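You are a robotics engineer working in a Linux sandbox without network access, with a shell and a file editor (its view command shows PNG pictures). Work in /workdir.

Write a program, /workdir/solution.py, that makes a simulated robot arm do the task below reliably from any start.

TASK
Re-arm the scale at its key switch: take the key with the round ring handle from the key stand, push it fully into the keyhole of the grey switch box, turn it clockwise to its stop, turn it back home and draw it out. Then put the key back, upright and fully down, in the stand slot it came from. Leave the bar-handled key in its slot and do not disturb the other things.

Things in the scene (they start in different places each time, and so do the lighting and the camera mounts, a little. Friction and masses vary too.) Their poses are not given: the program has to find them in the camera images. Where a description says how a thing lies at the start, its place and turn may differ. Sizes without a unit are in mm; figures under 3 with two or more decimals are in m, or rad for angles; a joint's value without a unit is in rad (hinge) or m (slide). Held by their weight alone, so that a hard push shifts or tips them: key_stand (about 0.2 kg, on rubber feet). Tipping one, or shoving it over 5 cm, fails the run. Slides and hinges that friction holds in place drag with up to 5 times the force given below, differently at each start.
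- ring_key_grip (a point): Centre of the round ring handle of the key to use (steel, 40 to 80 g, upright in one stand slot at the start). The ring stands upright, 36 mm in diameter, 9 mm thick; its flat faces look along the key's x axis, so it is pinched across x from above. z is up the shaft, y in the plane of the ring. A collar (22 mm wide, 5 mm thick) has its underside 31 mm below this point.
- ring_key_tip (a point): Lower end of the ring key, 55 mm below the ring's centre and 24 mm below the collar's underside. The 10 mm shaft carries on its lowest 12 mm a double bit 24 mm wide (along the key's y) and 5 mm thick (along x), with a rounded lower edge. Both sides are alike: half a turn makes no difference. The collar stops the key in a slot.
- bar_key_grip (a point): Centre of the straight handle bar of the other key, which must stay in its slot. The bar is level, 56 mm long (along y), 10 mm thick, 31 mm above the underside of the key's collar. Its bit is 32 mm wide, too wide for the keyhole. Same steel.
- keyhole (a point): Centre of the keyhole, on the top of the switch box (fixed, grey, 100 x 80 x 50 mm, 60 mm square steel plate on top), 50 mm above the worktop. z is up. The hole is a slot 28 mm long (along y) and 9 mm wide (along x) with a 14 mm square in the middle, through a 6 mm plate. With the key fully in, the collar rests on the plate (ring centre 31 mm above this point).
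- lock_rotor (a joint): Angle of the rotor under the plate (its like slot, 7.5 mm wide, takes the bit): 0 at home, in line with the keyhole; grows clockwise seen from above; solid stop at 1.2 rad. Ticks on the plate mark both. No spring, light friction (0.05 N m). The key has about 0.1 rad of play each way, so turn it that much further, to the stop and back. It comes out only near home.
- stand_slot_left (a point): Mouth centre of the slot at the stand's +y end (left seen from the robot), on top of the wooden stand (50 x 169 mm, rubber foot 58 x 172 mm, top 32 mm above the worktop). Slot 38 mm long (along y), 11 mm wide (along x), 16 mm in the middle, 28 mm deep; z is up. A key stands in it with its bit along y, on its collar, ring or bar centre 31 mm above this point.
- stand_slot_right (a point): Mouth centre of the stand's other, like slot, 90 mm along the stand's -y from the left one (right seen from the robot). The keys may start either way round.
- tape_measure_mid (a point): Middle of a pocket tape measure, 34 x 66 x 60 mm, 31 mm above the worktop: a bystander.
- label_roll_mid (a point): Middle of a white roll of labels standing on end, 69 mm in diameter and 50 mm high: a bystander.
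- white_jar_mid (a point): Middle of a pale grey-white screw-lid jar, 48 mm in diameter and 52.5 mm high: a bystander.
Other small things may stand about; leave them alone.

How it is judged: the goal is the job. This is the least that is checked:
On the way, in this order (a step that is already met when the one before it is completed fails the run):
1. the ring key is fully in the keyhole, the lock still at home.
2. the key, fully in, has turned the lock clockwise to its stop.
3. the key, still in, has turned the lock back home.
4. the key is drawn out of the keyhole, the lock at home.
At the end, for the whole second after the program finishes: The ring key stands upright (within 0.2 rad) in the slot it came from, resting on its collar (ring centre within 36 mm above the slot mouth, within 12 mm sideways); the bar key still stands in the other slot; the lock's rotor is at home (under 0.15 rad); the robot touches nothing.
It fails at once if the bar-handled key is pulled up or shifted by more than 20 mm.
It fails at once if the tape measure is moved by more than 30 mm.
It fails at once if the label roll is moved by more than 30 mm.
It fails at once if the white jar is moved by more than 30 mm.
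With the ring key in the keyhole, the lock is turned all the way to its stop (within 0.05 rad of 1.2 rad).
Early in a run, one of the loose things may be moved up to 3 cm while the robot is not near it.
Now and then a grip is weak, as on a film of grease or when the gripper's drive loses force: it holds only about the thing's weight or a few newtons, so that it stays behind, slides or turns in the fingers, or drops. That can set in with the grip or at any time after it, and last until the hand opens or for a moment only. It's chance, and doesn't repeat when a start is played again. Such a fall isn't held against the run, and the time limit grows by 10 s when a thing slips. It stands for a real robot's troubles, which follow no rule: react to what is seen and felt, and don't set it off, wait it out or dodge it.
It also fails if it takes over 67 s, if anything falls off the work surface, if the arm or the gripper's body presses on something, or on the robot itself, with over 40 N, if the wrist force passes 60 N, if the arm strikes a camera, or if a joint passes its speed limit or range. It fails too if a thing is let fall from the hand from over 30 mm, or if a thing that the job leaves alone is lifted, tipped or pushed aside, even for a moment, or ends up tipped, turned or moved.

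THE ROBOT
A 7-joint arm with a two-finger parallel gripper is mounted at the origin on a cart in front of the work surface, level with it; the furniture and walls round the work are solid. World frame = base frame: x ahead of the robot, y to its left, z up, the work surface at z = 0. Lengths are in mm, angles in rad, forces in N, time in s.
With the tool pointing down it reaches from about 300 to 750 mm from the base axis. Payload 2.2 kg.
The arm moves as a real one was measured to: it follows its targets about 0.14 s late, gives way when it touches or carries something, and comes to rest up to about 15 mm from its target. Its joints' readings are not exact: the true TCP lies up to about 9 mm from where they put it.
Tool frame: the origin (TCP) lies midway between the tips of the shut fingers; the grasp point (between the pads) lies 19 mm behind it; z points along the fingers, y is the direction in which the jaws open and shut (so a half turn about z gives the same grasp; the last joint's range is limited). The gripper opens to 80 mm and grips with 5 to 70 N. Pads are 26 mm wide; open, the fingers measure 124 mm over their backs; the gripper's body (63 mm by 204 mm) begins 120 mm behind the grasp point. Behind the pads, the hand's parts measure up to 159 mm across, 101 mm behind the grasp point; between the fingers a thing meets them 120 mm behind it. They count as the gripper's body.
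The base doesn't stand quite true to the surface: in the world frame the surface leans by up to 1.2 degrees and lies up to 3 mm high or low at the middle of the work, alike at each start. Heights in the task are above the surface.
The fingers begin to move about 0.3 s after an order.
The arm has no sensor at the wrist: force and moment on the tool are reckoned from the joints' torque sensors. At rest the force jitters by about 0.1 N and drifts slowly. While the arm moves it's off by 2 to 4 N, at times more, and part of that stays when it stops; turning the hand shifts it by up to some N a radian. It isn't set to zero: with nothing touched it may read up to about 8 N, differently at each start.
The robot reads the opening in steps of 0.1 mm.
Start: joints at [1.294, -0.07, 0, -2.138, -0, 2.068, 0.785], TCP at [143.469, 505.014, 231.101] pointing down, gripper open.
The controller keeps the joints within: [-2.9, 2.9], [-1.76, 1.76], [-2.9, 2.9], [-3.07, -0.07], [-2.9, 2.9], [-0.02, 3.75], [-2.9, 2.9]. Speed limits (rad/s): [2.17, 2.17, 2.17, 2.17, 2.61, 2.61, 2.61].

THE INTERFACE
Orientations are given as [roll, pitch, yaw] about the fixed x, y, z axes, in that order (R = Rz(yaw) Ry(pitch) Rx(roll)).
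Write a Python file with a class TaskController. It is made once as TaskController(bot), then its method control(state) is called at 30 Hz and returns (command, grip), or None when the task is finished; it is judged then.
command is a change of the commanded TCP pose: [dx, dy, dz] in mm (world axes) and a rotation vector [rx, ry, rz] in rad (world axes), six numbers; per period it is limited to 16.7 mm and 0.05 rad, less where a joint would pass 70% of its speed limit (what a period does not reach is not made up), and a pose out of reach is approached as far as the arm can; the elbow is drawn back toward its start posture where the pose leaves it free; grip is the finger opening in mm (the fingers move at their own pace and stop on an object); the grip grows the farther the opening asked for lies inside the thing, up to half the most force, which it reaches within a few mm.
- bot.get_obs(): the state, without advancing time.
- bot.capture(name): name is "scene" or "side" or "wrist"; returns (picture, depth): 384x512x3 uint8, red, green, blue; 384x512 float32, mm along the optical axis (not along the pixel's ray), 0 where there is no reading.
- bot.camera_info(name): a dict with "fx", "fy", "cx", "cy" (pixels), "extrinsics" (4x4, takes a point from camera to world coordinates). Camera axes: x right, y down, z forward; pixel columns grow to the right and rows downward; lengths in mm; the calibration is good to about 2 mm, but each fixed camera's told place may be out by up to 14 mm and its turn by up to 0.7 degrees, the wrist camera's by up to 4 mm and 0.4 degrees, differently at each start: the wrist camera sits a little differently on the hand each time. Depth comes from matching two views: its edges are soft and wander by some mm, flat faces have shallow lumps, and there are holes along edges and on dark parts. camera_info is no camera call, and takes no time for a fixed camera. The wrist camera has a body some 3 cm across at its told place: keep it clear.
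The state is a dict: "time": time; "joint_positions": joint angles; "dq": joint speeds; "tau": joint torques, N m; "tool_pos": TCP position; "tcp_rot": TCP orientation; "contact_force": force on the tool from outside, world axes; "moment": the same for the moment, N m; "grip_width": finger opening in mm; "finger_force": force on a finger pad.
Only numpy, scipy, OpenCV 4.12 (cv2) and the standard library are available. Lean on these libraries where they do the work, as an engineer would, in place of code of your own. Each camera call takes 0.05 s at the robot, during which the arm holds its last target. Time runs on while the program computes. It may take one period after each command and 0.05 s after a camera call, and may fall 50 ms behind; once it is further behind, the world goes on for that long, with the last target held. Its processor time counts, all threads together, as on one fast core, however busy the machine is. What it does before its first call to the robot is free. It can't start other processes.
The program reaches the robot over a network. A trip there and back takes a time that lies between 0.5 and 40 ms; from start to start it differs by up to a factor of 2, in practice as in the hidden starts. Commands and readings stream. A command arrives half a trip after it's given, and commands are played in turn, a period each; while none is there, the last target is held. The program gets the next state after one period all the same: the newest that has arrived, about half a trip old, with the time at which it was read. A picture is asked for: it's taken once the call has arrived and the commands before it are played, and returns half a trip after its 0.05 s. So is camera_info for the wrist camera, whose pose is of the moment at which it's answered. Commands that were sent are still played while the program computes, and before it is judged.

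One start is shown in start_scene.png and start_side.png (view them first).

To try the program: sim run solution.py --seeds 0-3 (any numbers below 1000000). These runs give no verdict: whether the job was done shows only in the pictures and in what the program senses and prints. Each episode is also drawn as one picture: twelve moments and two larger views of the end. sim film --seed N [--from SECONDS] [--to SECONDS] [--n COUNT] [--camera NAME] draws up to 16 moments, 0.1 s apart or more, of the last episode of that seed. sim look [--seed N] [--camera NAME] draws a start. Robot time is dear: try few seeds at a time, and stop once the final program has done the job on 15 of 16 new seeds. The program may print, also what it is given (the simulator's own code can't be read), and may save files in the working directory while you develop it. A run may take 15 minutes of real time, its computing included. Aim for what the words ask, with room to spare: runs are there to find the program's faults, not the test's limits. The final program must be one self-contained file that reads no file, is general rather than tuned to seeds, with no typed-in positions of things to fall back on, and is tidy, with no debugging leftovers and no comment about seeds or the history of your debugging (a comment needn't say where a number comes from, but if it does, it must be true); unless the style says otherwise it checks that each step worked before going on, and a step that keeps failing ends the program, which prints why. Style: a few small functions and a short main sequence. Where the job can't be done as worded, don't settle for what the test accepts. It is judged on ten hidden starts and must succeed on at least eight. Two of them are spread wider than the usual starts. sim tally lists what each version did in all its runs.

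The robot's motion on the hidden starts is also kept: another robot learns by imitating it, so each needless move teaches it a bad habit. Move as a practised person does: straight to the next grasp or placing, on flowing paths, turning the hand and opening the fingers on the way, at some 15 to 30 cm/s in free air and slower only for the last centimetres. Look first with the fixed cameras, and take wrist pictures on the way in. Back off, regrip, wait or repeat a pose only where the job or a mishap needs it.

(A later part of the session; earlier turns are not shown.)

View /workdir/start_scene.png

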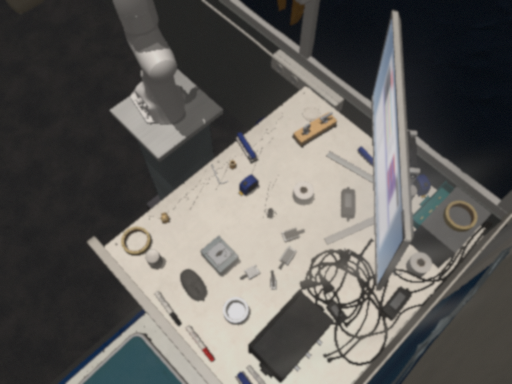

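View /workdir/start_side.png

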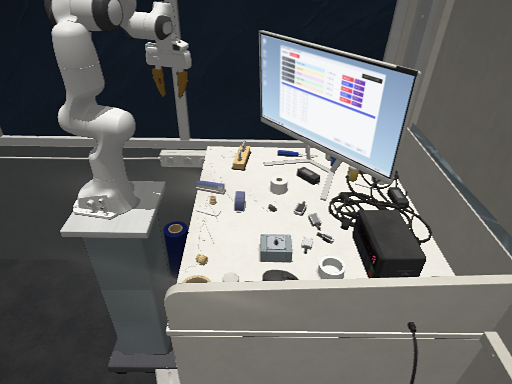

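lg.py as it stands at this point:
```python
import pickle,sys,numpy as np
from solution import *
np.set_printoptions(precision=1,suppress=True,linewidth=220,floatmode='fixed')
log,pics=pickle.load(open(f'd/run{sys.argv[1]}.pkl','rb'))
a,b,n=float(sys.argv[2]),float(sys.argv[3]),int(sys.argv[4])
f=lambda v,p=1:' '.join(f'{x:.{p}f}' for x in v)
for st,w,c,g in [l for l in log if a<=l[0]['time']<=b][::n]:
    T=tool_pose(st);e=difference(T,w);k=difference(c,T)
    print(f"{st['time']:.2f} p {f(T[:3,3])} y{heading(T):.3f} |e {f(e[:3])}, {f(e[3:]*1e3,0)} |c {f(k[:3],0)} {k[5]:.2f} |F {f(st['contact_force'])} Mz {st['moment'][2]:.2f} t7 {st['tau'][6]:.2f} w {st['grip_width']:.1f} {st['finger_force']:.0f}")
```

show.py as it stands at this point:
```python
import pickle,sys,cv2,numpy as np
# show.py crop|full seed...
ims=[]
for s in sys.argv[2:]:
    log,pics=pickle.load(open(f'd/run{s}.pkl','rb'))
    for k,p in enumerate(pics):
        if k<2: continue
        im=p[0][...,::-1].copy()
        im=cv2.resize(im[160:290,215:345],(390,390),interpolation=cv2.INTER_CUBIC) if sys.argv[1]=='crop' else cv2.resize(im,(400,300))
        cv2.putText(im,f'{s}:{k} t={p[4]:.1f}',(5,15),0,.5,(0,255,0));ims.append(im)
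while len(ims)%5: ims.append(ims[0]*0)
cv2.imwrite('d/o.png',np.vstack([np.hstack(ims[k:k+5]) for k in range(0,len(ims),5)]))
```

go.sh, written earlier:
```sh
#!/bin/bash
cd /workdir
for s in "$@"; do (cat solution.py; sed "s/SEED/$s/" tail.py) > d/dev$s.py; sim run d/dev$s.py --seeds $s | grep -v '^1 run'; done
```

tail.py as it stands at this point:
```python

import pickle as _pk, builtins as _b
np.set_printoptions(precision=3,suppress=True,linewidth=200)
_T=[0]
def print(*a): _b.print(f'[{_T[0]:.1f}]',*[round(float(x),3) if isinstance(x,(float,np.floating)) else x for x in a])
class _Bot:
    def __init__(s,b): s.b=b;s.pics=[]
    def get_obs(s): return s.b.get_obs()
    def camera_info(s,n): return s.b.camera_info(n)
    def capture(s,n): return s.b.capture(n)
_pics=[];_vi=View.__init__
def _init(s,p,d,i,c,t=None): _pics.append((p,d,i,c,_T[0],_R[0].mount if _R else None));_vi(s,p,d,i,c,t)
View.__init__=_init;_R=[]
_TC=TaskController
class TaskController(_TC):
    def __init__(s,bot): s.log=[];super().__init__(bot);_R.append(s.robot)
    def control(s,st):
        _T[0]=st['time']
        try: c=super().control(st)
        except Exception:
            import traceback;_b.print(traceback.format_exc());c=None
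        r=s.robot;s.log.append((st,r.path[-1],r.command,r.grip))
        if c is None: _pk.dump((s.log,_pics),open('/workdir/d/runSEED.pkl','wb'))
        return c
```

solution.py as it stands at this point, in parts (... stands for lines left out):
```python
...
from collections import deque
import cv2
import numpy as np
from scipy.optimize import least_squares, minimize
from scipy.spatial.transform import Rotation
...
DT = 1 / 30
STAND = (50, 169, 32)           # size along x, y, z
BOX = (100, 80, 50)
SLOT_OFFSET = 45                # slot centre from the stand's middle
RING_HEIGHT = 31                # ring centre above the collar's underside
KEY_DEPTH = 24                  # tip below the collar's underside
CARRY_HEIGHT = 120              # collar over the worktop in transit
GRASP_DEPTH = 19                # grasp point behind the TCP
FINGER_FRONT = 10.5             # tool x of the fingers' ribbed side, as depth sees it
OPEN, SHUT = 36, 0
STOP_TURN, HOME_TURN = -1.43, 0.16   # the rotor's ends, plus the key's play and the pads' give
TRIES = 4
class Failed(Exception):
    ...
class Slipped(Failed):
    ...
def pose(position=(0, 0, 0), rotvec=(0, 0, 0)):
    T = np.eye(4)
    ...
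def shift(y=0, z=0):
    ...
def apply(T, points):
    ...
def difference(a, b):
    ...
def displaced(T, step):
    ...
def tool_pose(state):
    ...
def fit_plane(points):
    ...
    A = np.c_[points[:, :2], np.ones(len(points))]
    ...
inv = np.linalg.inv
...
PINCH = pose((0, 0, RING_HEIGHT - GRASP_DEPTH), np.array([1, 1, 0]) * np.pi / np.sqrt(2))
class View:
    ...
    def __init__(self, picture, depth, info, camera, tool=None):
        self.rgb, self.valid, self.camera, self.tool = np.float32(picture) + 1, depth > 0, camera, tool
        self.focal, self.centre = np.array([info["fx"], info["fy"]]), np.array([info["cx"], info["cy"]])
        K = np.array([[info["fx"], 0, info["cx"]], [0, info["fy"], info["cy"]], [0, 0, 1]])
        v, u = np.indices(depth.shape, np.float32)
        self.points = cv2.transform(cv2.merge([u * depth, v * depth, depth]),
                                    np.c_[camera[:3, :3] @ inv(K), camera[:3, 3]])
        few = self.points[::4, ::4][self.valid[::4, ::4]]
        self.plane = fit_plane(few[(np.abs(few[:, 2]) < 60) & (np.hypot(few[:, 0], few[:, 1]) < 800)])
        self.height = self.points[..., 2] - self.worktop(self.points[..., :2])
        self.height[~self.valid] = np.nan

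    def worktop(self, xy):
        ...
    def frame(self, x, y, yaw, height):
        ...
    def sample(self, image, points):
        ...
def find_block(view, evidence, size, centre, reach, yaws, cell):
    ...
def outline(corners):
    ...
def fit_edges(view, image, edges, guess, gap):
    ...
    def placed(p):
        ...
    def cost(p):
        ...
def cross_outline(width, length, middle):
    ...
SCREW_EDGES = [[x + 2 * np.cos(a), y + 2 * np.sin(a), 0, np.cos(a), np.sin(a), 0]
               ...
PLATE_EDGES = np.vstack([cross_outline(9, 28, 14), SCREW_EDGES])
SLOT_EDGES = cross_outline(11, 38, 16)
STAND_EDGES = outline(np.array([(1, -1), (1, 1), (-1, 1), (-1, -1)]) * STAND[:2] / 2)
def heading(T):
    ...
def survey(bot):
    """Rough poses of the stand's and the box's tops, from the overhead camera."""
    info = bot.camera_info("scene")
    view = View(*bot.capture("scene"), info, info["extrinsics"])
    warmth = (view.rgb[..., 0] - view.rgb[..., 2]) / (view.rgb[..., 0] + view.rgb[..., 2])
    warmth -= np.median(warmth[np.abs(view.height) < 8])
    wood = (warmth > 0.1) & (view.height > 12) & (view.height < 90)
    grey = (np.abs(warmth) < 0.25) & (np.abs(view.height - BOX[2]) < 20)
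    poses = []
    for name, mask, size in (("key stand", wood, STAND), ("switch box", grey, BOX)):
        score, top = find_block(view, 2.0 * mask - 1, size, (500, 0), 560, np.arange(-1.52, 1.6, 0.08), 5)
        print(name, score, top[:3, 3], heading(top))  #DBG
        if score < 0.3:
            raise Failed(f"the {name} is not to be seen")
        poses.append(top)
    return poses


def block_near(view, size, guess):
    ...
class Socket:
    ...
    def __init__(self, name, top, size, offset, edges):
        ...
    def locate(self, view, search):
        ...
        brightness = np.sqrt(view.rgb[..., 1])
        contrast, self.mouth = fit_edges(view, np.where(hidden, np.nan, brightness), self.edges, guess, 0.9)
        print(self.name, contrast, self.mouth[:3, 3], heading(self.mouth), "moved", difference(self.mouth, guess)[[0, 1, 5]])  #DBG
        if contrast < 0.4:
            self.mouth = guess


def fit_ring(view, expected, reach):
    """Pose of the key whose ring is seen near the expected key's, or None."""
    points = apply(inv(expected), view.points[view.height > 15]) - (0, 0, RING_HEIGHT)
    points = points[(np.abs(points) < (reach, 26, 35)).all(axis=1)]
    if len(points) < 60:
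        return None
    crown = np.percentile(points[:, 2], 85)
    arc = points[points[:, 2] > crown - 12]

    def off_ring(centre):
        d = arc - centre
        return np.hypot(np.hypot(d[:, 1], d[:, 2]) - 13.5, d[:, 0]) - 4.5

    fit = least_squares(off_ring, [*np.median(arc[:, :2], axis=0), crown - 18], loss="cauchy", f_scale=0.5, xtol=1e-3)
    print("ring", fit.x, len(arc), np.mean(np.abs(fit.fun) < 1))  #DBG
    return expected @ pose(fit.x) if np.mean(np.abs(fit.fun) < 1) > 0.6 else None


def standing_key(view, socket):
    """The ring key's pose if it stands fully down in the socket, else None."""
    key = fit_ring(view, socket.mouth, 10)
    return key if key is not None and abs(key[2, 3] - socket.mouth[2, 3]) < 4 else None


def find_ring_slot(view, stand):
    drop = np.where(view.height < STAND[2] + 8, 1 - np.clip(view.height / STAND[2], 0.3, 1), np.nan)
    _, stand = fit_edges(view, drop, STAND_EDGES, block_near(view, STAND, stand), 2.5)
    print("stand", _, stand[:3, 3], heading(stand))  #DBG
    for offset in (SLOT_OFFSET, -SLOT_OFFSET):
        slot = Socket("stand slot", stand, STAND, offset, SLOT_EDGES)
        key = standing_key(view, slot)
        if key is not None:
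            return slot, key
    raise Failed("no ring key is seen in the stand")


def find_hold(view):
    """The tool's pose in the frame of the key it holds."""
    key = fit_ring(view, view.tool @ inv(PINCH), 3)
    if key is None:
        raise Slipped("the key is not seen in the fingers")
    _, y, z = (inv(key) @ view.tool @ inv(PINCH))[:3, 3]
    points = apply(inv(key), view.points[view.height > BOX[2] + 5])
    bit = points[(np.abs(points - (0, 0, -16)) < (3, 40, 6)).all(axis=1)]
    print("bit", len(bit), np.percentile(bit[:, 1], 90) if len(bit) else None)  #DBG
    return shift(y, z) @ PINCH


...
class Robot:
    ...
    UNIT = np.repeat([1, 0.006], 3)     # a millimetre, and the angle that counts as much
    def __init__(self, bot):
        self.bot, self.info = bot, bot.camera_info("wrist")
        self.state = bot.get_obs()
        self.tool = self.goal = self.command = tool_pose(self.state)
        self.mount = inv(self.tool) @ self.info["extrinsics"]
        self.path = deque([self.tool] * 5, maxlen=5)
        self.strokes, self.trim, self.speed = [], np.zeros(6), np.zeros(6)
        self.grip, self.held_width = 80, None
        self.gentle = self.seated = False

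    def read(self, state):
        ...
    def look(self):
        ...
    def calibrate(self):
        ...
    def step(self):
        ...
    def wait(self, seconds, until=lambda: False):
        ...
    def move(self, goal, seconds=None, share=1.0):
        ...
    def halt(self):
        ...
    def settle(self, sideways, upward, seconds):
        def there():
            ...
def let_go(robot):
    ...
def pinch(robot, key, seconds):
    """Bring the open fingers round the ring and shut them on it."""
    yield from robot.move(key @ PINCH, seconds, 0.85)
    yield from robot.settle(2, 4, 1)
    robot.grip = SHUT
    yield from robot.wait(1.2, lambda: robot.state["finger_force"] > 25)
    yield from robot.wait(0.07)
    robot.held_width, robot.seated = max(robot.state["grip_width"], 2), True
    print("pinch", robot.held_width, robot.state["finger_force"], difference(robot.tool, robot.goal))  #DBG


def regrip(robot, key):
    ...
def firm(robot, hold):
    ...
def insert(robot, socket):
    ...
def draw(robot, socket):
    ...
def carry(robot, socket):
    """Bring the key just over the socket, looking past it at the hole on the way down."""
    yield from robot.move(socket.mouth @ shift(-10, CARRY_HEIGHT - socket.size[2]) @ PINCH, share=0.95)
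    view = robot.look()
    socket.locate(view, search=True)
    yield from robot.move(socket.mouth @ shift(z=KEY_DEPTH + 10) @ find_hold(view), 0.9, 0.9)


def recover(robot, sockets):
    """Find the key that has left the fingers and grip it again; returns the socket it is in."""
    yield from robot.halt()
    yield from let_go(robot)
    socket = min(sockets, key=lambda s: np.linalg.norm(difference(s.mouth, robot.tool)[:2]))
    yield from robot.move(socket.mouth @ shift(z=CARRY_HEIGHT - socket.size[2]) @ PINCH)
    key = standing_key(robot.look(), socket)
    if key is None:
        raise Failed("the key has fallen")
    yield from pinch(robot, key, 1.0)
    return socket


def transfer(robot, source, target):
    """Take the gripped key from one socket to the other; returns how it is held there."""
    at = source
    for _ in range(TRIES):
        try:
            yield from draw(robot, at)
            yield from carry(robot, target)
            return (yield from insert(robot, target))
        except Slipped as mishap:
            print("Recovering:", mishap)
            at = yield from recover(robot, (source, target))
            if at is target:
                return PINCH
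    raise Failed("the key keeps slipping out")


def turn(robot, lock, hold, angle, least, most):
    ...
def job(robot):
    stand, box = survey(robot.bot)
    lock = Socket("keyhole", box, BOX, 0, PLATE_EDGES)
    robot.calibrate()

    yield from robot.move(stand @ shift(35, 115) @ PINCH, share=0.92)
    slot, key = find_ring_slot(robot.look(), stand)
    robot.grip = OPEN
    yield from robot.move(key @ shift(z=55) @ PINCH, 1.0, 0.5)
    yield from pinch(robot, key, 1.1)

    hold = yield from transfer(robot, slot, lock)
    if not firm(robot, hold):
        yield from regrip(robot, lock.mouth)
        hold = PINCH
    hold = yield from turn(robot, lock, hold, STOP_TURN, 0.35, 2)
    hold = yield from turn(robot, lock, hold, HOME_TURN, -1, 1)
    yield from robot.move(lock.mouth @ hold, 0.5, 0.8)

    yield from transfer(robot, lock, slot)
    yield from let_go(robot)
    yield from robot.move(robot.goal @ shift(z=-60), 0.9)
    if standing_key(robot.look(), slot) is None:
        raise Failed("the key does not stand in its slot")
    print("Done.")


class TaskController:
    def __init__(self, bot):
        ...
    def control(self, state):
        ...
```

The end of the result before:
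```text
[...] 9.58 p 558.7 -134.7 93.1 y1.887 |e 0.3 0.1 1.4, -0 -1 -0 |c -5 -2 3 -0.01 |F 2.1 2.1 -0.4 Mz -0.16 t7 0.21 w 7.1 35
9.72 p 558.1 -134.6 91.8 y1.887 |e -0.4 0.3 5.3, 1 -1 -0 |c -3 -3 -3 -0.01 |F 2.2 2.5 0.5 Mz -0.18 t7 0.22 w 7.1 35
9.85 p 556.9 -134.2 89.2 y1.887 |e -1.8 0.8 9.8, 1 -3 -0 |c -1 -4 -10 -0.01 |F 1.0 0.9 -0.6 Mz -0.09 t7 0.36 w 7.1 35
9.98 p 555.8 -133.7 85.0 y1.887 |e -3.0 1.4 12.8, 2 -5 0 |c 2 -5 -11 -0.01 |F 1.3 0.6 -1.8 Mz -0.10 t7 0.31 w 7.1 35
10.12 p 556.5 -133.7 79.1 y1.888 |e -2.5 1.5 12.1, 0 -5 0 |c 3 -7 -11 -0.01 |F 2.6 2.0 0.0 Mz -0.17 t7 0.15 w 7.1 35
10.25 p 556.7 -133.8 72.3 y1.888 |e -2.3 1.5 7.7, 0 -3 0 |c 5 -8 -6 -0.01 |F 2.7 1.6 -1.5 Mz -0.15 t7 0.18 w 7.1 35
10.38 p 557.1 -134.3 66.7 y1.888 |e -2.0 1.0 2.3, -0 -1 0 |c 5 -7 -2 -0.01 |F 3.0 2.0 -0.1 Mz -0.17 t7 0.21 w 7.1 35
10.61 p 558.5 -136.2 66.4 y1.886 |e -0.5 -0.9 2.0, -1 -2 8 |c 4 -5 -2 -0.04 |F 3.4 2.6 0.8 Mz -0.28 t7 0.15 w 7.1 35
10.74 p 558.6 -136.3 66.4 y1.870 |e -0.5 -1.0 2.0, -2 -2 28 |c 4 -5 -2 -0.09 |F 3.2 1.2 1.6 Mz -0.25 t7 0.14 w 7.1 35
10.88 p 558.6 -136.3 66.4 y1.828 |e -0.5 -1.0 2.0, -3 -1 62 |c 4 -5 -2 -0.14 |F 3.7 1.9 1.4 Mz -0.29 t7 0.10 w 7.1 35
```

```bash
cd /workdir; python3 lg.py 2 18.2 20.3 4; python3 show.py crop 2
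```

View /workdir/d/o.png

```text
18.22 p 448.0 229.8 128.6 y1.337 |e -2.6 -3.1 -1.4, 8 6 -2 |c 7 7 3 -0.01 |F 0.3 -0.7 -1.3 Mz -0.09 t7 0.27 w 7.1 35
18.49 p 450.5 236.6 129.3 y1.339 |e -0.1 2.8 -0.0, 3 3 -0 |c 4 2 -2 -0.01 |F -1.0 0.0 -2.3 Mz -0.03 t7 0.32 w 7.1 35
18.62 p 450.9 235.5 128.9 y1.339 |e -0.1 1.0 5.2, 1 3 -2 |c 4 4 -12 -0.01 |F -0.8 -0.1 -2.3 Mz -0.02 t7 0.41 w 7.1 35
18.76 p 450.3 235.7 124.5 y1.340 |e -1.6 -0.3 12.8, -4 5 -3 |c 7 4 -23 -0.00 |F -0.9 0.4 -3.1 Mz 0.03 t7 0.36 w 7.1 35
18.89 p 452.9 238.3 114.7 y1.343 |e -0.1 0.4 18.2, -2 1 -3 |c 3 2 -28 -0.00 |F 0.7 0.7 -2.1 Mz 0.05 t7 0.46 w 7.1 35
19.02 p 454.6 239.1 99.3 y1.345 |e 0.6 -0.4 16.0, -0 3 -4 |c 2 2 -20 -0.00 |F -0.5 -0.9 -2.7 Mz -0.08 t7 0.31 w 7.1 35
19.16 p 455.0 239.7 84.3 y1.348 |e 0.4 -0.8 8.3, 0 5 -3 |c 1 2 -8 -0.01 |F -0.8 1.0 -1.7 Mz 0.05 t7 0.43 w 7.1 35
19.39 p 455.1 241.4 74.2 y1.351 |e 0.4 0.8 -0.4, 0 5 -0 |c 1 -1 0 -0.01 |F 1.1 -0.7 -2.5 Mz -0.03 t7 0.38 w 7.1 35
19.52 p 455.6 241.9 74.1 y1.351 |e 0.8 1.2 -0.4, 1 2 0 |c -0 -2 0 -0.01 |F 0.4 -0.4 -2.6 Mz -0.03 t7 0.36 w 7.1 35
19.66 p 455.7 241.3 73.4 y1.351 |e 1.0 0.7 -1.1, 0 0 -0 |c -1 -2 2 -0.01 |F -0.6 0.1 -2.3 Mz -0.01 t7 0.36 w 7.1 35
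19.79 p 455.4 240.8 72.8 y1.351 |e 0.7 0.1 -1.7, -1 0 -0 |c -1 -1 4 -0.01 |F 0.3 -0.6 -2.3 Mz -0.03 t7 0.37 w 7.1 35
19.93 p 455.6 240.8 72.8 y1.351 |e 0.8 0.1 -1.8, -2 -1 0 |c -2 -1 6 -0.01 |F 0.3 -0.3 -2.7 Mz -0.02 t7 0.31 w 7.1 35
20.06 p 455.6 240.6 72.6 y1.352 |e 0.9 -0.1 -1.9, -3 -1 1 |c -3 -1 7 -0.01 |F -0.0 -0.4 -3.0 Mz -0.03 t7 0.27 w 10.0 0
20.19 p 455.8 240.3 72.6 y1.352 |e 1.1 -0.3 -2.2, -4 -2 0 |c -4 -0 12 -0.01 |F -0.7 -0.5 -3.3 Mz -0.07 t7 0.15 w 21.9 0
```

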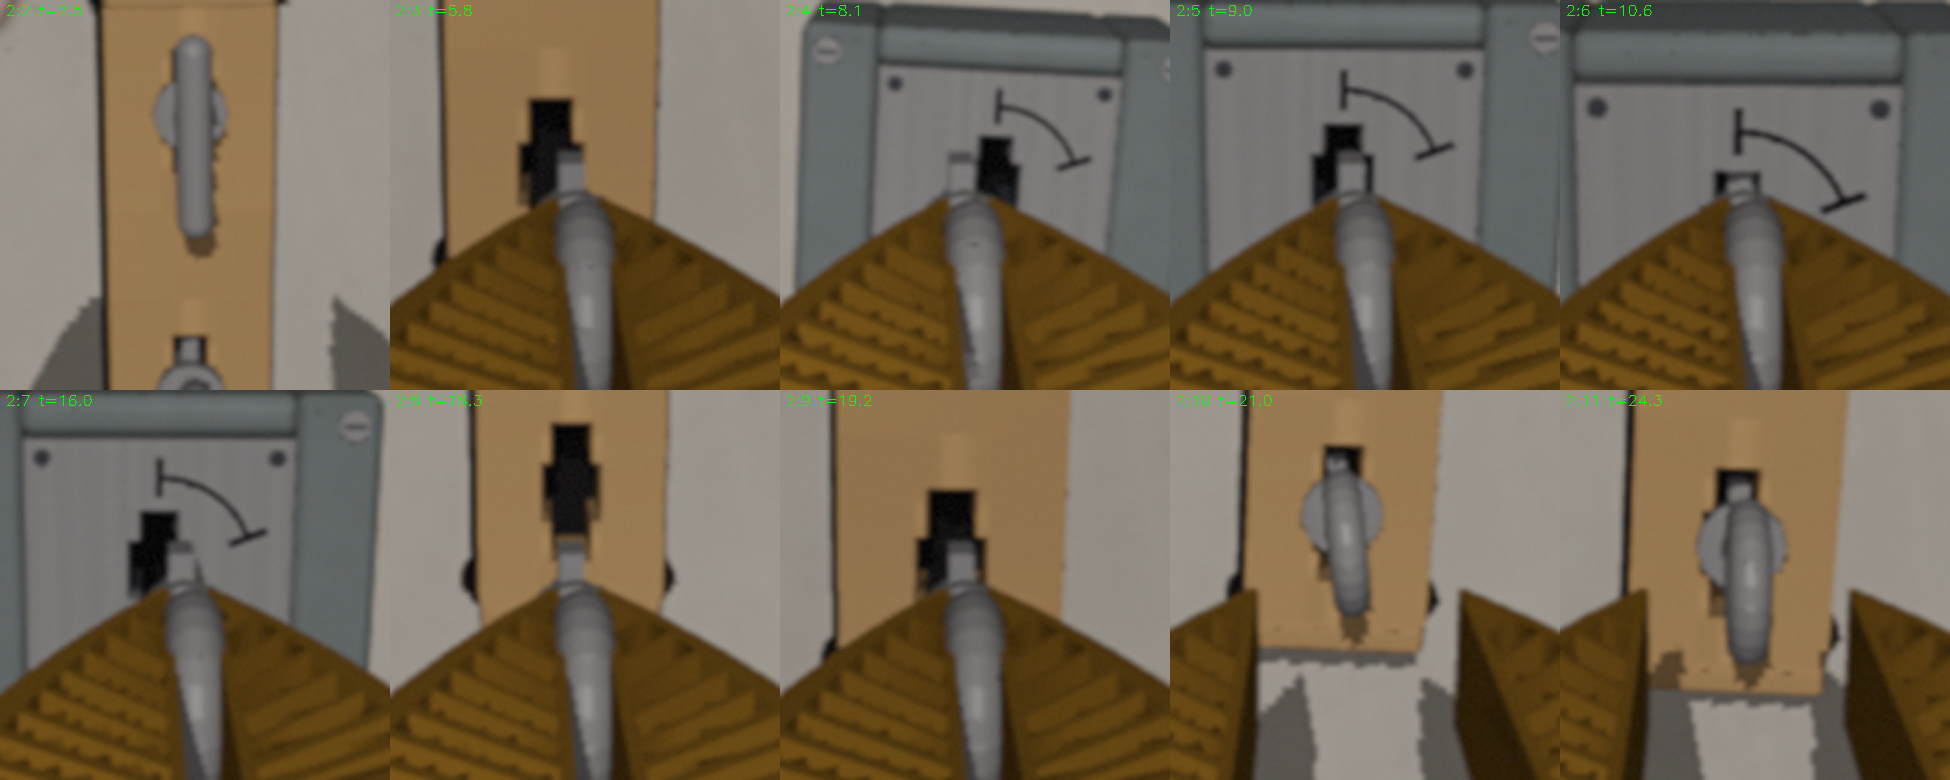

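```bash
cd /workdir; cat > ed.py <<'E'
import re
s=open('solution.py').read()
def rep(a,b,n=1):
    global s
    assert s.count(a)>=1,a
    s=s.replace(a,b)
def block(a,b,new):
    global s
    i=s.index(a);j=s.index(b,i+1);s=s[:i]+new+s[j:]
def save(): open('solution.py','w').write(s)
E
python3 - <<'E'
from ed import *
block('def fit_ring','def standing_key','''def fit_ring(view, expected, reach):
    """Pose of the key whose ring is seen within reach of the expected ring's plane, or None."""
    steel = cv2.erode(np.uint8(view.warmth < 0.3), np.ones((3, 3))) > 0
    points = apply(inv(expected), view.points[steel & (view.height > 15)]) - (0, 0, RING_HEIGHT)
    points = points[(np.abs(points - (0, 0, 5)) < (reach, 28, 25)).all(axis=1)]
    if len(points) < 60:
        return None

    def off_ring(centre, points):
        x, y, z = np.moveaxis(points - centre, -1, 0)
        return np.hypot(np.hypot(y, np.maximum(z, 0)) - 13.5, x) - 4.5

    crown = np.median(points[points[:, 2] >= np.median(points[:, 2]), 0])
    centres = np.array([(crown, y, z) for y in range(-14, 15, 2) for z in range(-26, 9, 2)])
    few = points[::len(points) // 60]
    votes = (np.abs(off_ring(centres[:, None], few)) < 1.5) & (few[:, 2] > centres[:, 2:] + 4)
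    centre = centres[votes.sum(axis=1).argmax()]
    fit = least_squares(off_ring, centre, args=[points[points[:, 2] > centre[2] + 5]],
                        loss="cauchy", f_scale=0.5, xtol=1e-3)
    print("ring", fit.x, len(fit.fun), np.sum(np.abs(fit.fun) < 1.5))  #DBG
    return expected @ pose(fit.x) if np.sum(np.abs(fit.fun) < 1.5) > 80 else None


''')
block('def find_hold','# -----','''def find_hold(view, last, floor):
    """The tool's pose in the frame of the key it holds; what is not seen above the floor stays as it last was."""
    key = fit_ring(view, view.tool @ inv(PINCH), 3)
    if key is None:
        return last
    _, y, z = (inv(key) @ view.tool @ inv(PINCH))[:3, 3]
    points = apply(inv(key), view.points[view.height > floor + 5])
    bit = points[(np.abs(points - (0, 0, -16)) < (3, 40, 6)).all(axis=1)]
    swing = difference(last, PINCH)[3]
    if len(bit) > 5:
        aside = np.percentile(bit[:, 1], 90) - 11.5
        swing = -aside / (RING_HEIGHT + 13) if abs(aside) > 2 else 0
        print("bit", len(bit), aside)  #DBG
    return pose((0, 0, RING_HEIGHT), (swing, 0, 0)) @ shift(y, z - RING_HEIGHT) @ PINCH


''')
rep('''        self.focal,''','''        self.warmth = (self.rgb[..., 0] - self.rgb[..., 2]) / (self.rgb[..., 0] + self.rgb[..., 2])
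        self.focal,''')
block('    warmth = (view.rgb','    wood =','    warmth = view.warmth - np.median(view.warmth[np.abs(view.height) < 8])\n')
rep("self.grip, self.held_width = 80, None","self.grip, self.held_width, self.hold = 80, None, PINCH")
rep('''robot.held_width, robot.seated = max(robot.state["grip_width"], 2), True''','''robot.held_width, robot.hold, robot.seated = max(robot.state["grip_width"], 2), PINCH, True''')
block('def firm','def recover','''def firm(robot):
    """Whether the fingers squeeze and the key sits in them as it was gripped."""
    slip = difference(robot.hold, PINCH)
    return robot.state["finger_force"] > 25 and np.linalg.norm(slip[:3]) < 5 and abs(slip[3]) < 0.08


def inspect(robot, socket):
    """A wrist picture over a socket, which also tells how the key sits in the fingers."""
    view = robot.look()
    robot.hold = find_hold(view, robot.hold, socket.size[2])
    return view


def insert(robot, socket):
    """Line the key up on the way down to the socket and lower it onto its collar."""
    for _ in range(TRIES):
        yield from robot.move(socket.mouth @ shift(z=KEY_DEPTH + 16) @ robot.hold, 0.9, 0.7)
        socket.locate(inspect(robot, socket), search=False)
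        yield from robot.move(socket.mouth @ shift(z=KEY_DEPTH + 10) @ robot.hold, 0.6, 0)
        yield from robot.move(socket.mouth @ shift(z=-2) @ robot.hold, 1.9, 0.2)
        robot.gentle = True
        robot.seated = yield from robot.settle(5, 3, 2.3)
        print("seated", robot.seated, difference(robot.tool, robot.goal))  #DBG
        inspect(robot, socket)
        if (robot.tool @ inv(robot.hold))[2, 3] < socket.mouth[2, 3] + 2:
            robot.seated = True
            return
        robot.seated = robot.gentle = False
        yield from robot.move(socket.mouth @ shift(z=KEY_DEPTH + 25) @ robot.hold, 0.7, 0.7)
    raise Failed(f"the key does not go into the {socket.name}")


def draw(robot, socket):
    """Lift the key out; if it slides in the fingers, set it back and grip it anew."""
    for _ in range(TRIES):
        robot.seated = robot.gentle = False
        yield from robot.move(robot.goal @ shift(z=socket.size[2] - CARRY_HEIGHT), 1.0, 0.65)
        inspect(robot, socket)
        if firm(robot):
            return
        yield from insert(robot, socket)
        yield from regrip(robot, socket.mouth)
    raise Failed("the key keeps sliding in the fingers")


def carry(robot, socket):
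    """Bring the key over the socket, just far enough along for the camera to see the hole."""
    yield from robot.move(socket.mouth @ shift(-10, CARRY_HEIGHT - socket.size[2]) @ PINCH, share=0.93)
    socket.locate(inspect(robot, socket), search=True)


''')
rep("robot.seated = yield from robot.settle(5, 3, 2.3)","yield from robot.settle(5, 3, 2.3)")
rep('''other; returns how it is held there."""''','''other."""''')
rep("                return PINCH\n","                return\n")
block('def turn','def job','''def turn(robot, lock, angle, least, most):
    """Turn the key until its torque pries the fingers apart by between least and most mm."""
    for _ in range(TRIES):
        key = lock.mouth @ pose(rotvec=(0, 0, angle))
        goal = key @ shift(z=-2) @ robot.hold
        yield from robot.move(goal, 0.3 + 1.1 * abs(difference(goal, robot.goal)[5]))
        yield from robot.wait(0.3, lambda: abs(robot.speed[5]) < 0.05)
        spread = robot.state["grip_width"] - robot.held_width
        print("turn", angle, difference(robot.tool, goal), spread, robot.state["finger_force"])  #DBG
        if not firm(robot) or spread > most:
            yield from regrip(robot, key)
        elif spread < least:
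            angle += 0.04 * np.sign(angle)
        else:
            return
    raise Failed("the lock does not turn to its end")


''')
block('    hold = yield from transfer','    yield from transfer(robot, lock','''    yield from transfer(robot, slot, lock)
    if not firm(robot):
        yield from regrip(robot, lock.mouth)
    yield from turn(robot, lock, STOP_TURN, 0.35, 2)
    yield from turn(robot, lock, HOME_TURN, -1, 1)
    yield from robot.move(lock.mouth @ robot.hold, 0.5, 0.8)

''')
save()
t=open('tail.py').read()
t=t.replace("        if c is None:","""        if r.gentle and not r.seated:
            e=difference(r.tool@pose((0,0,36)),r.goal@pose((0,0,36)))
            if e[2]<26.5<=getattr(s,'lz',0): print('ENTRY',e[:2])
            s.lz=e[2]
        if r.held_width and (st['finger_force']<30 or not 6.9<st['grip_width']<8) and st['time']>getattr(s,'lw',0)+.3: s.lw=st['time'];print('GRIP',st['finger_force'],st['grip_width'])
        if c is None:""")
open('tail.py','w').write(t)
E
./go.sh 2 4 5 6 7 8 > d/out.txt; grep -v -e 'drawn' -e printed -e calib -e block d/out.txt
```

```text
seed 2: ran (24.69 s, 0.46 s of it while the program computed)
  peaks (forces smoothed over 0.04 s; joint_speed as a share of its limit): {'wrist_N': 14.29, 'joint_speed': 0.54}
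    [0.0] key stand 0.665 [465.    300.     30.791] -0.24
    [0.0] switch box 0.81 [ 445.    -130.      48.433] -0.24
    [2.5] stand 0.61 [465.551 285.932  29.688] -0.228
    [2.5] ring [  0.509   1.775 -10.664] 651 226
    [2.5] ring [ 1.251 -1.091  0.27 ] 329 296
    [5.2] pinch 7.07 35.0 [ 0.443  0.559 -0.354  0.002  0.     0.001]
    [5.9] ring [ 0.076 -0.691  0.891] 751 657
    [5.9] bit 58 0.845
    [8.1] ring [-0.306 -0.505  0.911] 751 651
    [8.1] bit 69 0.322
    [8.1] keyhole 1.24 [ 447.368 -153.539   51.722] -0.303 moved [-0.132 -3.539  0.017]
    [8.8] ring [ 0.033 -0.413  0.792] 755 681
    [8.8] bit 62 0.443
    [8.8] keyhole 1.794 [ 447.351 -153.338   51.325] -0.291 moved [-0.017  0.201  0.012]
    [9.7] ENTRY [-0.344  0.573]
    [10.5] seated False [ 0.257 -0.254  2.819 -0.    -0.     0.   ]
    [10.5] ring [-0.117 -0.325  0.897] 763 689
    [12.7] turn -1.43 [ 0.156  2.002  2.865  0.005 -0.     0.035] 0.505 35.455
    [14.9] turn 0.16 [ 0.89   2.185  2.859  0.01  -0.003 -0.012] 0.202 35.02
    [16.0] ring [-0.127 -0.577  0.941] 757 676
    [16.0] bit 64 0.31
    [18.2] ring [-0.446 -0.498  0.909] 774 670
    [18.2] bit 67 0.339
    [18.2] stand slot 2.799 [455.602 239.505  29.729] -0.232 moved [ 0.227 -0.095 -0.004]
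    [18.9] ring [-0.114 -0.48   0.821] 760 668
    [18.9] bit 68 0.579
    [18.9] stand slot 2.375 [455.484 240.189  29.161] -0.231 moved [-0.118  0.684  0.001]
    [19.8] ENTRY [-0.749 -0.08 ]
    [21.7] seated False [ 0.89   0.226  3.102  0.    -0.003 -0.008]
    [21.7] ring [-0.178 -0.547  1.115] 753 639
    [23.2] ring [-0.598  0.535  0.611] 648 602
    [23.2] Done.
seed 4: ran (24.19 s, 0.39 s of it while the program computed)
  peaks (forces smoothed over 0.04 s; joint_speed as a share of its limit): {'wrist_N': 9.59, 'joint_speed': 0.53}
    [0.0] key stand 0.617 [380.    255.     41.035] -0.24
    [0.0] switch box 0.84 [ 535.    -175.      65.534] -0.24
    [2.3] stand 0.57 [393.347 266.689  30.033] -0.161
    [2.3] ring [-0.557 -1.101 -0.754] 347 286
    [4.9] pinch 6.969 35.0 [ 0.287  1.651 -1.354  0.005  0.002  0.   ]
    [5.6] ring [-0.423 -1.021  1.649] 732 655
    [5.6] bit 52 -0.48
    [8.3] ring [-0.401 -0.734  1.432] 742 629
    [8.3] bit 48 -0.762
    [8.3] keyhole 1.785 [ 540.904 -178.863   54.594] -0.296 moved [ 0.904 -1.363  0.023]
    [9.1] ring [-0.377 -0.827  1.507] 724 645
    [9.1] bit 53 -1.135
    [9.1] keyhole 1.492 [ 541.374 -178.408   54.077] -0.289 moved [0.47  0.455 0.007]
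    [10.0] ENTRY [-0.192  1.787]
    [10.7] seated False [-0.127  0.04   2.926  0.     0.     0.001]
    [10.7] ring [-0.551 -0.85   1.589] 753 657
    [12.9] turn -1.43 [-1.27   1.75   1.447 -0.005  0.003  0.027] 0.606 35.177
    [15.1] turn 0.16 [ 0.996  1.621  1.344 -0.    -0.003 -0.02 ] 0.202 35.019
    [16.2] ring [-0.554 -0.94   1.586] 750 642
    [16.2] bit 59 -0.636
    [18.8] ring [-0.414 -0.92   1.542] 774 670
    [18.8] bit 49 -0.732
    [18.8] stand slot 1.976 [401.021 308.503  28.884] -0.152 moved [ 0.455 -2.601  0.009]
    [19.6] ring [-0.339 -0.856  1.52 ] 747 664
    [19.6] bit 52 -0.507
    [19.6] stand slot 1.348 [401.271 309.199  28.04 ] -0.132 moved [0.249 0.696 0.02 ]
    [20.4] ENTRY [-0.689  0.122]
    [21.2] seated False [-0.077  0.09   2.807 -0.     0.     0.   ]
    [21.2] ring [ 0.142 -0.814  1.337] 743 644
    [22.7] ring [ 0.822 -0.078 -0.381] 587 557
    [22.7] Done.
seed 5: ran (23.12 s, 0.42 s of it while the program computed)
  peaks (forces smoothed over 0.04 s; joint_speed as a share of its limit): {'wrist_N': 9.64, 'joint_speed': 0.51}
    [0.0] key stand 0.617 [500.    160.     34.752] -0.16
    [0.0] switch box 0.802 [ 575.    -200.      59.598] -0.08
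    [2.9] stand 0.615 [500.923 174.009  31.398] -0.238
    [2.9] ring [-0.125  0.084 -9.074] 775 251
    [2.9] ring [ 0.064  0.279 -0.328] 347 311
    [5.2] pinch 6.969 34.999 [-0.096  1.243 -0.797  0.006 -0.    -0.001]
    [5.9] ring [-0.482 -0.693  1.578] 707 611
    [5.9] bit 51 -0.134
    [7.9] ring [-0.254 -0.698  1.45 ] 727 608
    [7.9] bit 54 -0.213
    [7.9] keyhole 2.339 [ 574.461 -194.786   54.688] -0.156 moved [-0.539 -2.286 -0.036]
    [8.7] ring [-0.495 -0.63   1.522] 716 631
    [8.7] bit 45 -0.273
    [8.7] keyhole 1.791 [ 574.786 -194.953   54.893] -0.149 moved [ 0.325 -0.167  0.006]
    [9.6] ENTRY [-0.534  1.039]
    [10.4] seated False [-0.124 -0.087  2.563  0.     0.     0.001]
    [10.4] ring [-0.539 -0.689  1.686] 750 623
    [12.5] turn -1.43 [-1.945  1.626  2.221 -0.004  0.003  0.023] 0.606 35.295
    [14.7] turn 0.16 [ 0.554  2.221  2.149  0.001 -0.002 -0.026] 0.303 35.019
    [15.8] ring [-0.477 -0.566  1.576] 737 642
    [15.8] bit 41 -0.391
    [17.8] ring [-0.476 -0.67   1.551] 727 641
    [17.8] bit 55 -0.224
    [17.8] stand slot 2.92 [490.847 128.984  31.447] -0.236 moved [ 0.522 -1.293  0.001]
    [18.5] ring [-0.597 -0.728  1.611] 768 672
    [18.5] bit 50 -0.092
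    [18.5] stand slot 1.972 [490.452 129.546  31.615] -0.223 moved [-0.396  0.562  0.013]
    [19.4] ENTRY [-0.206  0.274]
    [20.2] seated False [ 1.449  0.437  2.695 -0.     0.001  0.001]
    [20.2] ring [-0.234 -0.698  1.674] 750 614
    [21.7] ring [ 0.045  0.638 -0.578] 620 590
    [21.7] Done.
seed 6: ran (24.55 s, 0.32 s of it while the program computed)
  peaks (forces smoothed over 0.04 s; joint_speed as a share of its limit): {'wrist_N': 11.57, 'joint_speed': 0.53}
    [0.0] key stand 0.66 [440.    345.     33.469] -0.08
    [0.0] switch box 0.82 [ 500.    -230.      58.028] -0.08
    [2.3] stand 0.579 [431.11  346.675  35.56 ] -0.088
    [2.3] ring [  0.287  -0.03  -11.238] 707 263
    [2.3] ring [ 0.158  0.029 -1.076] 277 245
    [5.0] pinch 6.969 35.0 [ 0.665  0.276 -0.37   0.001 -0.001  0.005]
    [5.7] ring [ 0.059 -1.149  0.08 ] 713 590
    [5.7] bit 65 -0.179
    [8.5] ring [-0.359 -0.93  -0.005] 717 604
    [8.5] bit 80 0.931
    [8.5] keyhole 2.545 [ 483.203 -232.951   59.928] -0.091 moved [ 0.703 -2.951 -0.012]
    [9.2] ring [-0.68  -0.946  0.137] 714 611
    [9.2] bit 72 0.036
    [9.2] keyhole 1.664 [ 483.44  -233.048   59.599] -0.081 moved [ 0.237 -0.097  0.01 ]
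    [10.2] ENTRY [-1.678  1.623]
    [10.9] seated False [-0.39  -0.729  2.56  -0.003  0.002 -0.002]
    [10.9] ring [-0.264 -1.354  0.16 ] 714 591
    [13.1] turn -1.43 [-2.604  1.058  1.359  0.001  0.005  0.029] 0.606 35.324
    [15.3] turn 0.16 [ 0.906  1.823  1.437  0.008 -0.001 -0.02 ] 0.404 35.08
    [16.4] ring [-0.543 -1.039  0.21 ] 715 601
    [16.4] bit 77 0.79
    [19.2] ring [-0.342 -1.25   0.221] 741 599
    [19.2] bit 62 0.009
    [19.2] stand slot 2.174 [427.139 299.404  35.234] -0.086 moved [-0.022  2.552  0.001]
    [19.9] ring [ 0.151 -1.251  0.129] 729 614
    [19.9] bit 77 0.816
    [19.9] stand slot 1.811 [427.409 300.389  34.586] -0.065 moved [0.27  0.985 0.021]
    [20.8] ENTRY [-0.48   0.408]
    [21.6] seated False [ 0.039  0.023  2.911 -0.     0.     0.001]
    [21.6] ring [-0.328 -1.258  0.2  ] 726 604
    [23.1] ring [ 1.687  0.726 -0.19 ] 610 570
    [23.1] Done.
seed 7: ran (23.49 s, 0.39 s of it while the program computed)
  peaks (forces smoothed over 0.04 s; joint_speed as a share of its limit): {'wrist_N': 9.85, 'joint_speed': 0.52}
    [0.0] key stand 0.622 [480.    215.     29.647] 0.16
    [0.0] switch box 0.786 [ 585.    -120.      51.872] -0.32
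    [2.7] stand 0.61 [489.052 208.726  33.91 ] 0.162
    [2.7] ring [ 1.108 -0.861 -0.049] 355 306
    [5.0] pinch 7.07 35.0 [-0.224  1.482 -1.139  0.006  0.003 -0.001]
    [5.7] ring [-0.418  0.057  1.168] 768 706
    [5.7] bit 53 -1.376
    [8.0] ring [-0.09  -0.102  1.127] 777 709
    [8.0] bit 75 0.151
    [8.0] keyhole 1.237 [ 589.107 -137.318   57.079] -0.195 moved [-0.893 -2.318  0.005]
    [8.7] ring [-0.155  0.069  1.068] 766 696
    [8.7] bit 66 -0.276
    [8.7] keyhole 1.035 [ 589.109 -137.449   56.67 ] -0.196 moved [ 0.001 -0.131 -0.001]
    [9.6] ENTRY [ 1.621 -0.115]
    [10.4] seated False [-0.194 -0.135  2.755  0.     0.     0.006]
    [10.4] ring [-0.406  0.019  1.273] 775 696
    [12.5] turn -1.43 [-1.793  1.737  2.307 -0.003  0.004  0.027] 0.606 35.452
    [14.8] turn 0.16 [ 0.771  2.636  2.281  0.002 -0.005 -0.021] 0.202 35.055
    [15.8] ring [-0.576  0.001  1.228] 775 699
    [15.8] bit 59 -0.988
    [18.1] ring [-0.049 -0.233  1.187] 809 733
    [18.1] bit 53 -0.17
    [18.1] stand slot 1.914 [483.207 251.453  32.723] 0.161 moved [ 1.39  -4.177 -0.001]
    [18.9] ring [-0.237  0.133  1.119] 768 704
    [18.9] bit 55 -0.475
    [18.9] stand slot 1.643 [482.796 252.119  32.205] 0.165 moved [-0.411  0.666  0.003]
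    [19.8] ENTRY [0.055 0.678]
    [20.5] seated False [-0.169 -0.069  2.689 -0.001  0.    -0.001]
    [20.5] ring [-0.621 -0.002  1.266] 768 688
    [22.0] ring [ 1.235 -0.786  0.245] 651 623
    [22.0] Done.
seed 8: ran (25.42 s, 0.42 s of it while the program computed)
  peaks (forces smoothed over 0.04 s; joint_speed as a share of its limit): {'wrist_N': 10.72, 'joint_speed': 0.5}
    [0.0] key stand 0.603 [490.    260.     18.474] -0.16
    [0.0] switch box 0.849 [ 615.    -255.      49.452] 0.24
    [2.6] stand 0.624 [468.049 273.087  30.145] -0.075
    [2.6] ring [ -0.491  -1.71  -10.179] 799 303
    [2.6] ring [ 0.141 -0.751  0.477] 325 277
    [5.3] pinch 7.07 34.999 [ 0.265  0.846 -0.325  0.003  0.001  0.   ]
    [6.0] ring [-0.666  0.053  1.376] 770 673
    [6.0] bit 51 0.255
    [8.7] ring [-0.433  0.094  1.081] 790 709
    [8.7] bit 53 -0.107
    [8.7] keyhole 2.805 [ 586.969 -250.581   56.062] 0.195 moved [-0.531 -0.581 -0.006]
    [9.5] ring [-0.293  0.202  1.155] 782 685
    [9.5] bit 69 0.284
    [9.5] keyhole 2.64 [ 586.845 -250.349   56.513] 0.196 moved [-0.124  0.232  0.001]
    [10.5] ENTRY [-2.759  1.553]
    [11.1] seated False [-1.798  0.687  2.789  0.     0.001  0.   ]
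    [11.1] ring [-0.261  0.171  1.15 ] 822 737
    [13.2] turn -1.43 [-2.375 -0.324  2.858 -0.003  0.008  0.021] 0.606 35.472
    [15.4] turn 0.16 [ 0.101 -0.217  2.86  -0.001  0.003 -0.025] 0.101 35.016
    [16.5] ring [-0.517 -0.007  1.238] 768 698
    [16.5] bit 55 -0.381
    [19.1] ring [-0.41   0.057  1.241] 754 678
    [19.1] bit 45 -0.606
    [19.1] stand slot 3.192 [465.557 226.492  30.435] -0.066 moved [0.884 0.774 0.009]
    [19.8] ring [-0.441 -0.161  1.373] 752 668
    [19.8] bit 44 -0.399
    [19.8] stand slot 2.457 [465.34  227.227  30.837] -0.058 moved [-0.216  0.736  0.007]
    [20.7] ENTRY [0.981 1.326]
    [22.5] seated False [ 0.641  0.003  2.997 -0.001 -0.003 -0.006]
    [22.5] ring [-0.319  0.166  1.294] 780 709
    [23.9] ring [-1.489  0.643  0.087] 639 599
    [23.9] Done.
```

```bash
cd /workdir; python3 lg.py 8 8.7 11.2 3 | cut -d'M' -f1; echo; python3 lg.py 6 8.5 11 3| cut -d'M' -f1; python3 - <<'E'
import pickle,numpy as np
np.set_printoptions(precision=0,suppress=True)
log,_=pickle.load(open('d/run8.pkl','rb'))
for l in [l for l in log if 8.7<l[0]['time']<11.2][::3]: print(round(l[0]['time'],2),l[0]['dq']*1000)
E
```

```text
8.71 p 613.5 -257.7 130.4 y1.807 |e -1.6 4.4 -1.2, 0 1 -3 |c 9 -4 4 0.01 |F 3.4 -0.6 1.0 
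8.94 p 617.7 -262.2 131.4 y1.810 |e 3.2 0.5 0.4, 4 -2 1 |c 0 0 0 0.00 |F 3.2 0.6 0.9 
9.04 p 618.0 -261.3 131.1 y1.811 |e 6.1 0.3 2.3, 6 -2 6 |c -7 -0 -3 -0.01 |F 4.6 -0.8 -0.4 
9.14 p 617.4 -260.5 130.0 y1.812 |e 10.0 -1.0 5.0, 8 -1 13 |c -14 1 -7 -0.02 |F 5.1 -1.6 0.5 
9.24 p 614.4 -260.3 125.6 y1.810 |e 12.8 -3.5 5.5, 11 3 20 |c -18 5 -5 -0.03 |F 3.2 -1.5 1.1 
9.34 p 610.8 -260.3 118.1 y1.802 |e 15.3 -6.3 3.0, 10 3 22 |c -21 9 1 -0.03 |F 3.3 -0.7 1.1 
9.44 p 605.2 -258.6 111.2 y1.791 |e 14.8 -6.9 0.3, 6 5 19 |c -19 9 7 -0.03 |F 1.5 -0.4 0.2 
9.62 p 596.2 -251.4 107.3 y1.779 |e 9.1 -1.2 -0.5, 5 3 11 |c -11 -1 7 -0.02 |F 3.0 -0.8 -0.4 
9.72 p 593.5 -249.9 108.4 y1.777 |e 7.7 -0.2 2.9, 4 1 11 |c -10 -1 1 -0.02 |F 3.2 -1.2 1.4 
9.82 p 591.6 -250.5 107.4 y1.772 |e 5.8 -0.9 4.4, 1 -1 6 |c -10 1 -1 -0.02 |F 3.6 -0.7 2.9 
9.93 p 589.3 -250.4 103.9 y1.769 |e 3.4 -0.7 3.7, 1 -1 2 |c -8 1 2 -0.02 |F 3.7 -0.3 1.1 
10.03 p 587.3 -249.6 100.0 y1.767 |e 1.4 0.2 2.7, 0 1 0 |c -6 -1 4 -0.01 |F 1.3 -1.3 0.6 
10.12 p 586.4 -248.8 97.7 y1.766 |e 0.5 0.9 3.0, 0 1 -1 |c -5 -2 2 -0.01 |F 0.8 -1.1 1.1 
10.22 p 586.0 -248.6 96.2 y1.766 |e 0.0 1.2 4.3, 0 -0 -1 |c -5 -3 -0 -0.01 |F 1.8 -1.5 1.3 
10.32 p 585.3 -248.8 94.4 y1.766 |e -0.8 1.1 5.8, 0 -1 -1 |c -3 -3 -3 -0.01 |F 3.8 -1.6 1.1 
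10.43 p 584.2 -248.9 92.3 y1.766 |e -2.0 1.1 7.2, 1 -2 -0 |c -1 -4 -6 -0.01 |F 2.8 -1.1 1.5 
10.53 p 583.3 -248.8 90.1 y1.767 |e -2.9 1.3 8.6, 1 -2 -0 |c 2 -5 -9 -0.01 |F 2.9 -2.0 1.3 
10.62 p 583.6 -248.8 87.3 y1.767 |e -2.7 1.3 9.1, 1 -2 0 |c 2 -6 -10 -0.01 |F 3.5 -0.7 3.2 
10.72 p 584.0 -249.0 82.8 y1.767 |e -2.5 1.1 7.9, 0 -2 0 |c 3 -6 -9 -0.01 |F 3.9 -1.8 1.1 
10.82 p 584.3 -249.1 78.0 y1.767 |e -2.2 1.1 6.0, -0 -1 0 |c 4 -7 -6 -0.01 |F 4.8 -2.2 0.8 
10.93 p 584.5 -249.0 73.6 y1.767 |e -2.1 1.2 4.0, -0 -0 0 |c 6 -8 -4 -0.01 |F 3.9 -2.1 0.6 
11.03 p 584.6 -249.2 70.2 y1.767 |e -2.0 1.1 2.5, -0 0 0 |c 7 -8 -2 -0.01 |F 3.6 0.7 2.4 
11.12 p 584.9 -249.7 68.1 y1.767 |e -1.8 0.7 1.7, 0 1 0 |c 6 -7 -2 -0.01 |F 2.2 0.8 4.8 

8.52 p 496.6 -235.6 139.1 y1.490 |e -0.7 2.5 -1.0, -3 5 -0 |c 6 -5 3 0.01 |F -1.5 2.7 0.9 
8.72 p 498.5 -240.1 139.5 y1.491 |e 1.5 -1.2 0.2, -1 2 1 |c 2 -0 -0 0.00 |F -1.7 3.6 -0.0 
8.82 p 498.5 -239.8 139.3 y1.491 |e 2.8 -1.6 2.4, 1 2 2 |c -1 0 -4 0.00 |F -2.5 3.8 0.4 
8.92 p 498.5 -239.2 138.6 y1.492 |e 5.1 -2.2 6.0, 4 2 5 |c -6 2 -10 -0.00 |F -2.0 2.4 0.2 
9.02 p 496.9 -238.3 136.0 y1.492 |e 6.4 -2.9 9.1, 9 4 7 |c -8 3 -14 -0.01 |F -0.4 3.0 0.7 
9.12 p 494.5 -237.1 130.5 y1.492 |e 7.1 -3.4 9.3, 12 2 9 |c -9 3 -12 -0.02 |F -0.7 2.1 -0.8 
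9.22 p 491.3 -235.0 123.2 y1.492 |e 6.5 -2.8 6.9, 13 -0 11 |c -8 2 -7 -0.02 |F -1.4 0.0 -1.0 
9.42 p 486.1 -231.1 112.5 y1.483 |e 2.9 0.2 -0.4, 9 2 3 |c -3 -3 3 -0.01 |F -0.6 0.7 -0.7 
9.52 p 486.0 -230.3 111.5 y1.484 |e 3.4 0.7 1.2, 9 1 3 |c -5 -4 0 -0.01 |F -1.1 0.5 0.1 
9.62 p 486.3 -231.5 111.0 y1.485 |e 3.7 -0.5 3.4, 6 -2 1 |c -7 -1 -3 -0.01 |F -0.6 1.3 1.0 
9.72 p 484.8 -232.1 108.5 y1.484 |e 2.1 -1.1 4.1, 2 -2 -3 |c -5 -1 -3 -0.01 |F -1.1 1.8 -0.5 
9.82 p 482.7 -231.1 105.3 y1.485 |e -0.1 0.1 3.9, 2 -1 -4 |c -2 -3 -1 -0.01 |F -2.3 2.4 -0.6 
9.92 p 481.7 -230.2 103.1 y1.487 |e -1.1 1.1 4.3, 1 -1 -3 |c -1 -4 -3 -0.01 |F -2.6 3.2 -1.0 
10.02 p 481.6 -229.7 101.9 y1.488 |e -1.4 1.6 6.0, 1 -2 -2 |c -0 -5 -7 -0.01 |F -1.6 4.2 -0.4 
10.12 p 481.5 -229.6 100.3 y1.488 |e -1.5 1.7 7.6, 1 -4 -2 |c 1 -7 -11 -0.01 |F -2.3 3.8 1.3 
10.22 p 481.5 -230.0 97.1 y1.487 |e -1.5 1.4 7.9, -0 -4 -2 |c 2 -7 -11 -0.01 |F -1.0 1.7 1.1 
10.32 p 481.6 -230.6 92.6 y1.487 |e -1.5 0.9 6.9, -1 -2 -2 |c 3 -6 -10 -0.00 |F -2.7 2.1 0.6 
10.42 p 481.7 -230.9 87.5 y1.488 |e -1.4 0.7 5.3, -2 1 -2 |c 4 -6 -8 -0.00 |F -3.2 1.5 0.8 
10.52 p 482.0 -231.2 83.0 y1.488 |e -1.2 0.4 4.0, -3 2 -1 |c 4 -6 -6 -0.00 |F -1.8 2.5 0.4 
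10.62 p 482.2 -231.5 79.2 y1.489 |e -1.0 0.2 3.2, -3 3 -1 |c 4 -6 -5 -0.00 |F -2.4 2.9 1.0 
10.72 p 482.4 -232.0 76.4 y1.488 |e -0.9 -0.2 2.7, -3 3 -1 |c 5 -5 -4 -0.00 |F -3.5 2.1 1.2 
10.82 p 482.7 -232.4 74.3 y1.488 |e -0.6 -0.5 2.5, -3 2 -2 |c 5 -5 -3 0.00 |F -1.9 2.4 0.1 
10.92 p 482.9 -232.6 72.5 y1.487 |e -0.4 -0.7 2.0, -3 2 -2 |c 5 -4 -2 0.00 |F -2.9 1.3 0.1 
8.71 [-173.  118.  112.  204.    3.  -74.  -83.]
8.94 [-27.   6.  33.  13.   1.  -1.  -0.]
9.04 [-27.   3.  39.  -0.  -1.  -1.   3.]
9.14 [-39.   0.  38. -50.  -1.  -3.  -2.]
9.24 [ -30.    1.   25. -170.    1.  161.    4.]
9.34 [ -11.  -37.   26. -283.  -38.  256.  117.]
9.44 [   1. -121.   51. -338.  -95.  218.  169.]
9.62 [  -1. -153.   35. -215.  -30.   79.   60.]
9.72 [ -26.  -85.   25. -122.  -48.   77.   55.]
9.82 [ -48.  -34.   48. -123.  -40.  115.   56.]
9.93 [ -57.    2.   65. -109.  -30.  104.   42.]
10.03 [-54.   1.  70. -82. -38.  81.  41.]
10.12 [-54.   1.  66. -44. -24.  58.  20.]
10.22 [-63.   0.  63. -40. -20.  56.   8.]
10.32 [-68.   1.  63. -53. -21.  62.   4.]
10.43 [-66.  -2.  65. -55. -23.  61.   3.]
10.53 [-60.  21.  61. -33. -22.  61.  10.]
10.62 [-52.  66.  58.  -0. -20.  64.  16.]
10.72 [-51.  85.  59.   1.  -7. 121.   8.]
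10.82 [-44.  85.  54.   1. -18.  77.  13.]
10.93 [-43.  70.  52.   2. -15.  67.  11.]
11.03 [-46.  54.  43.   7. -16.  42.   9.]
11.12 [-45.  31.  45.  41. -16.   6.  10.]
```

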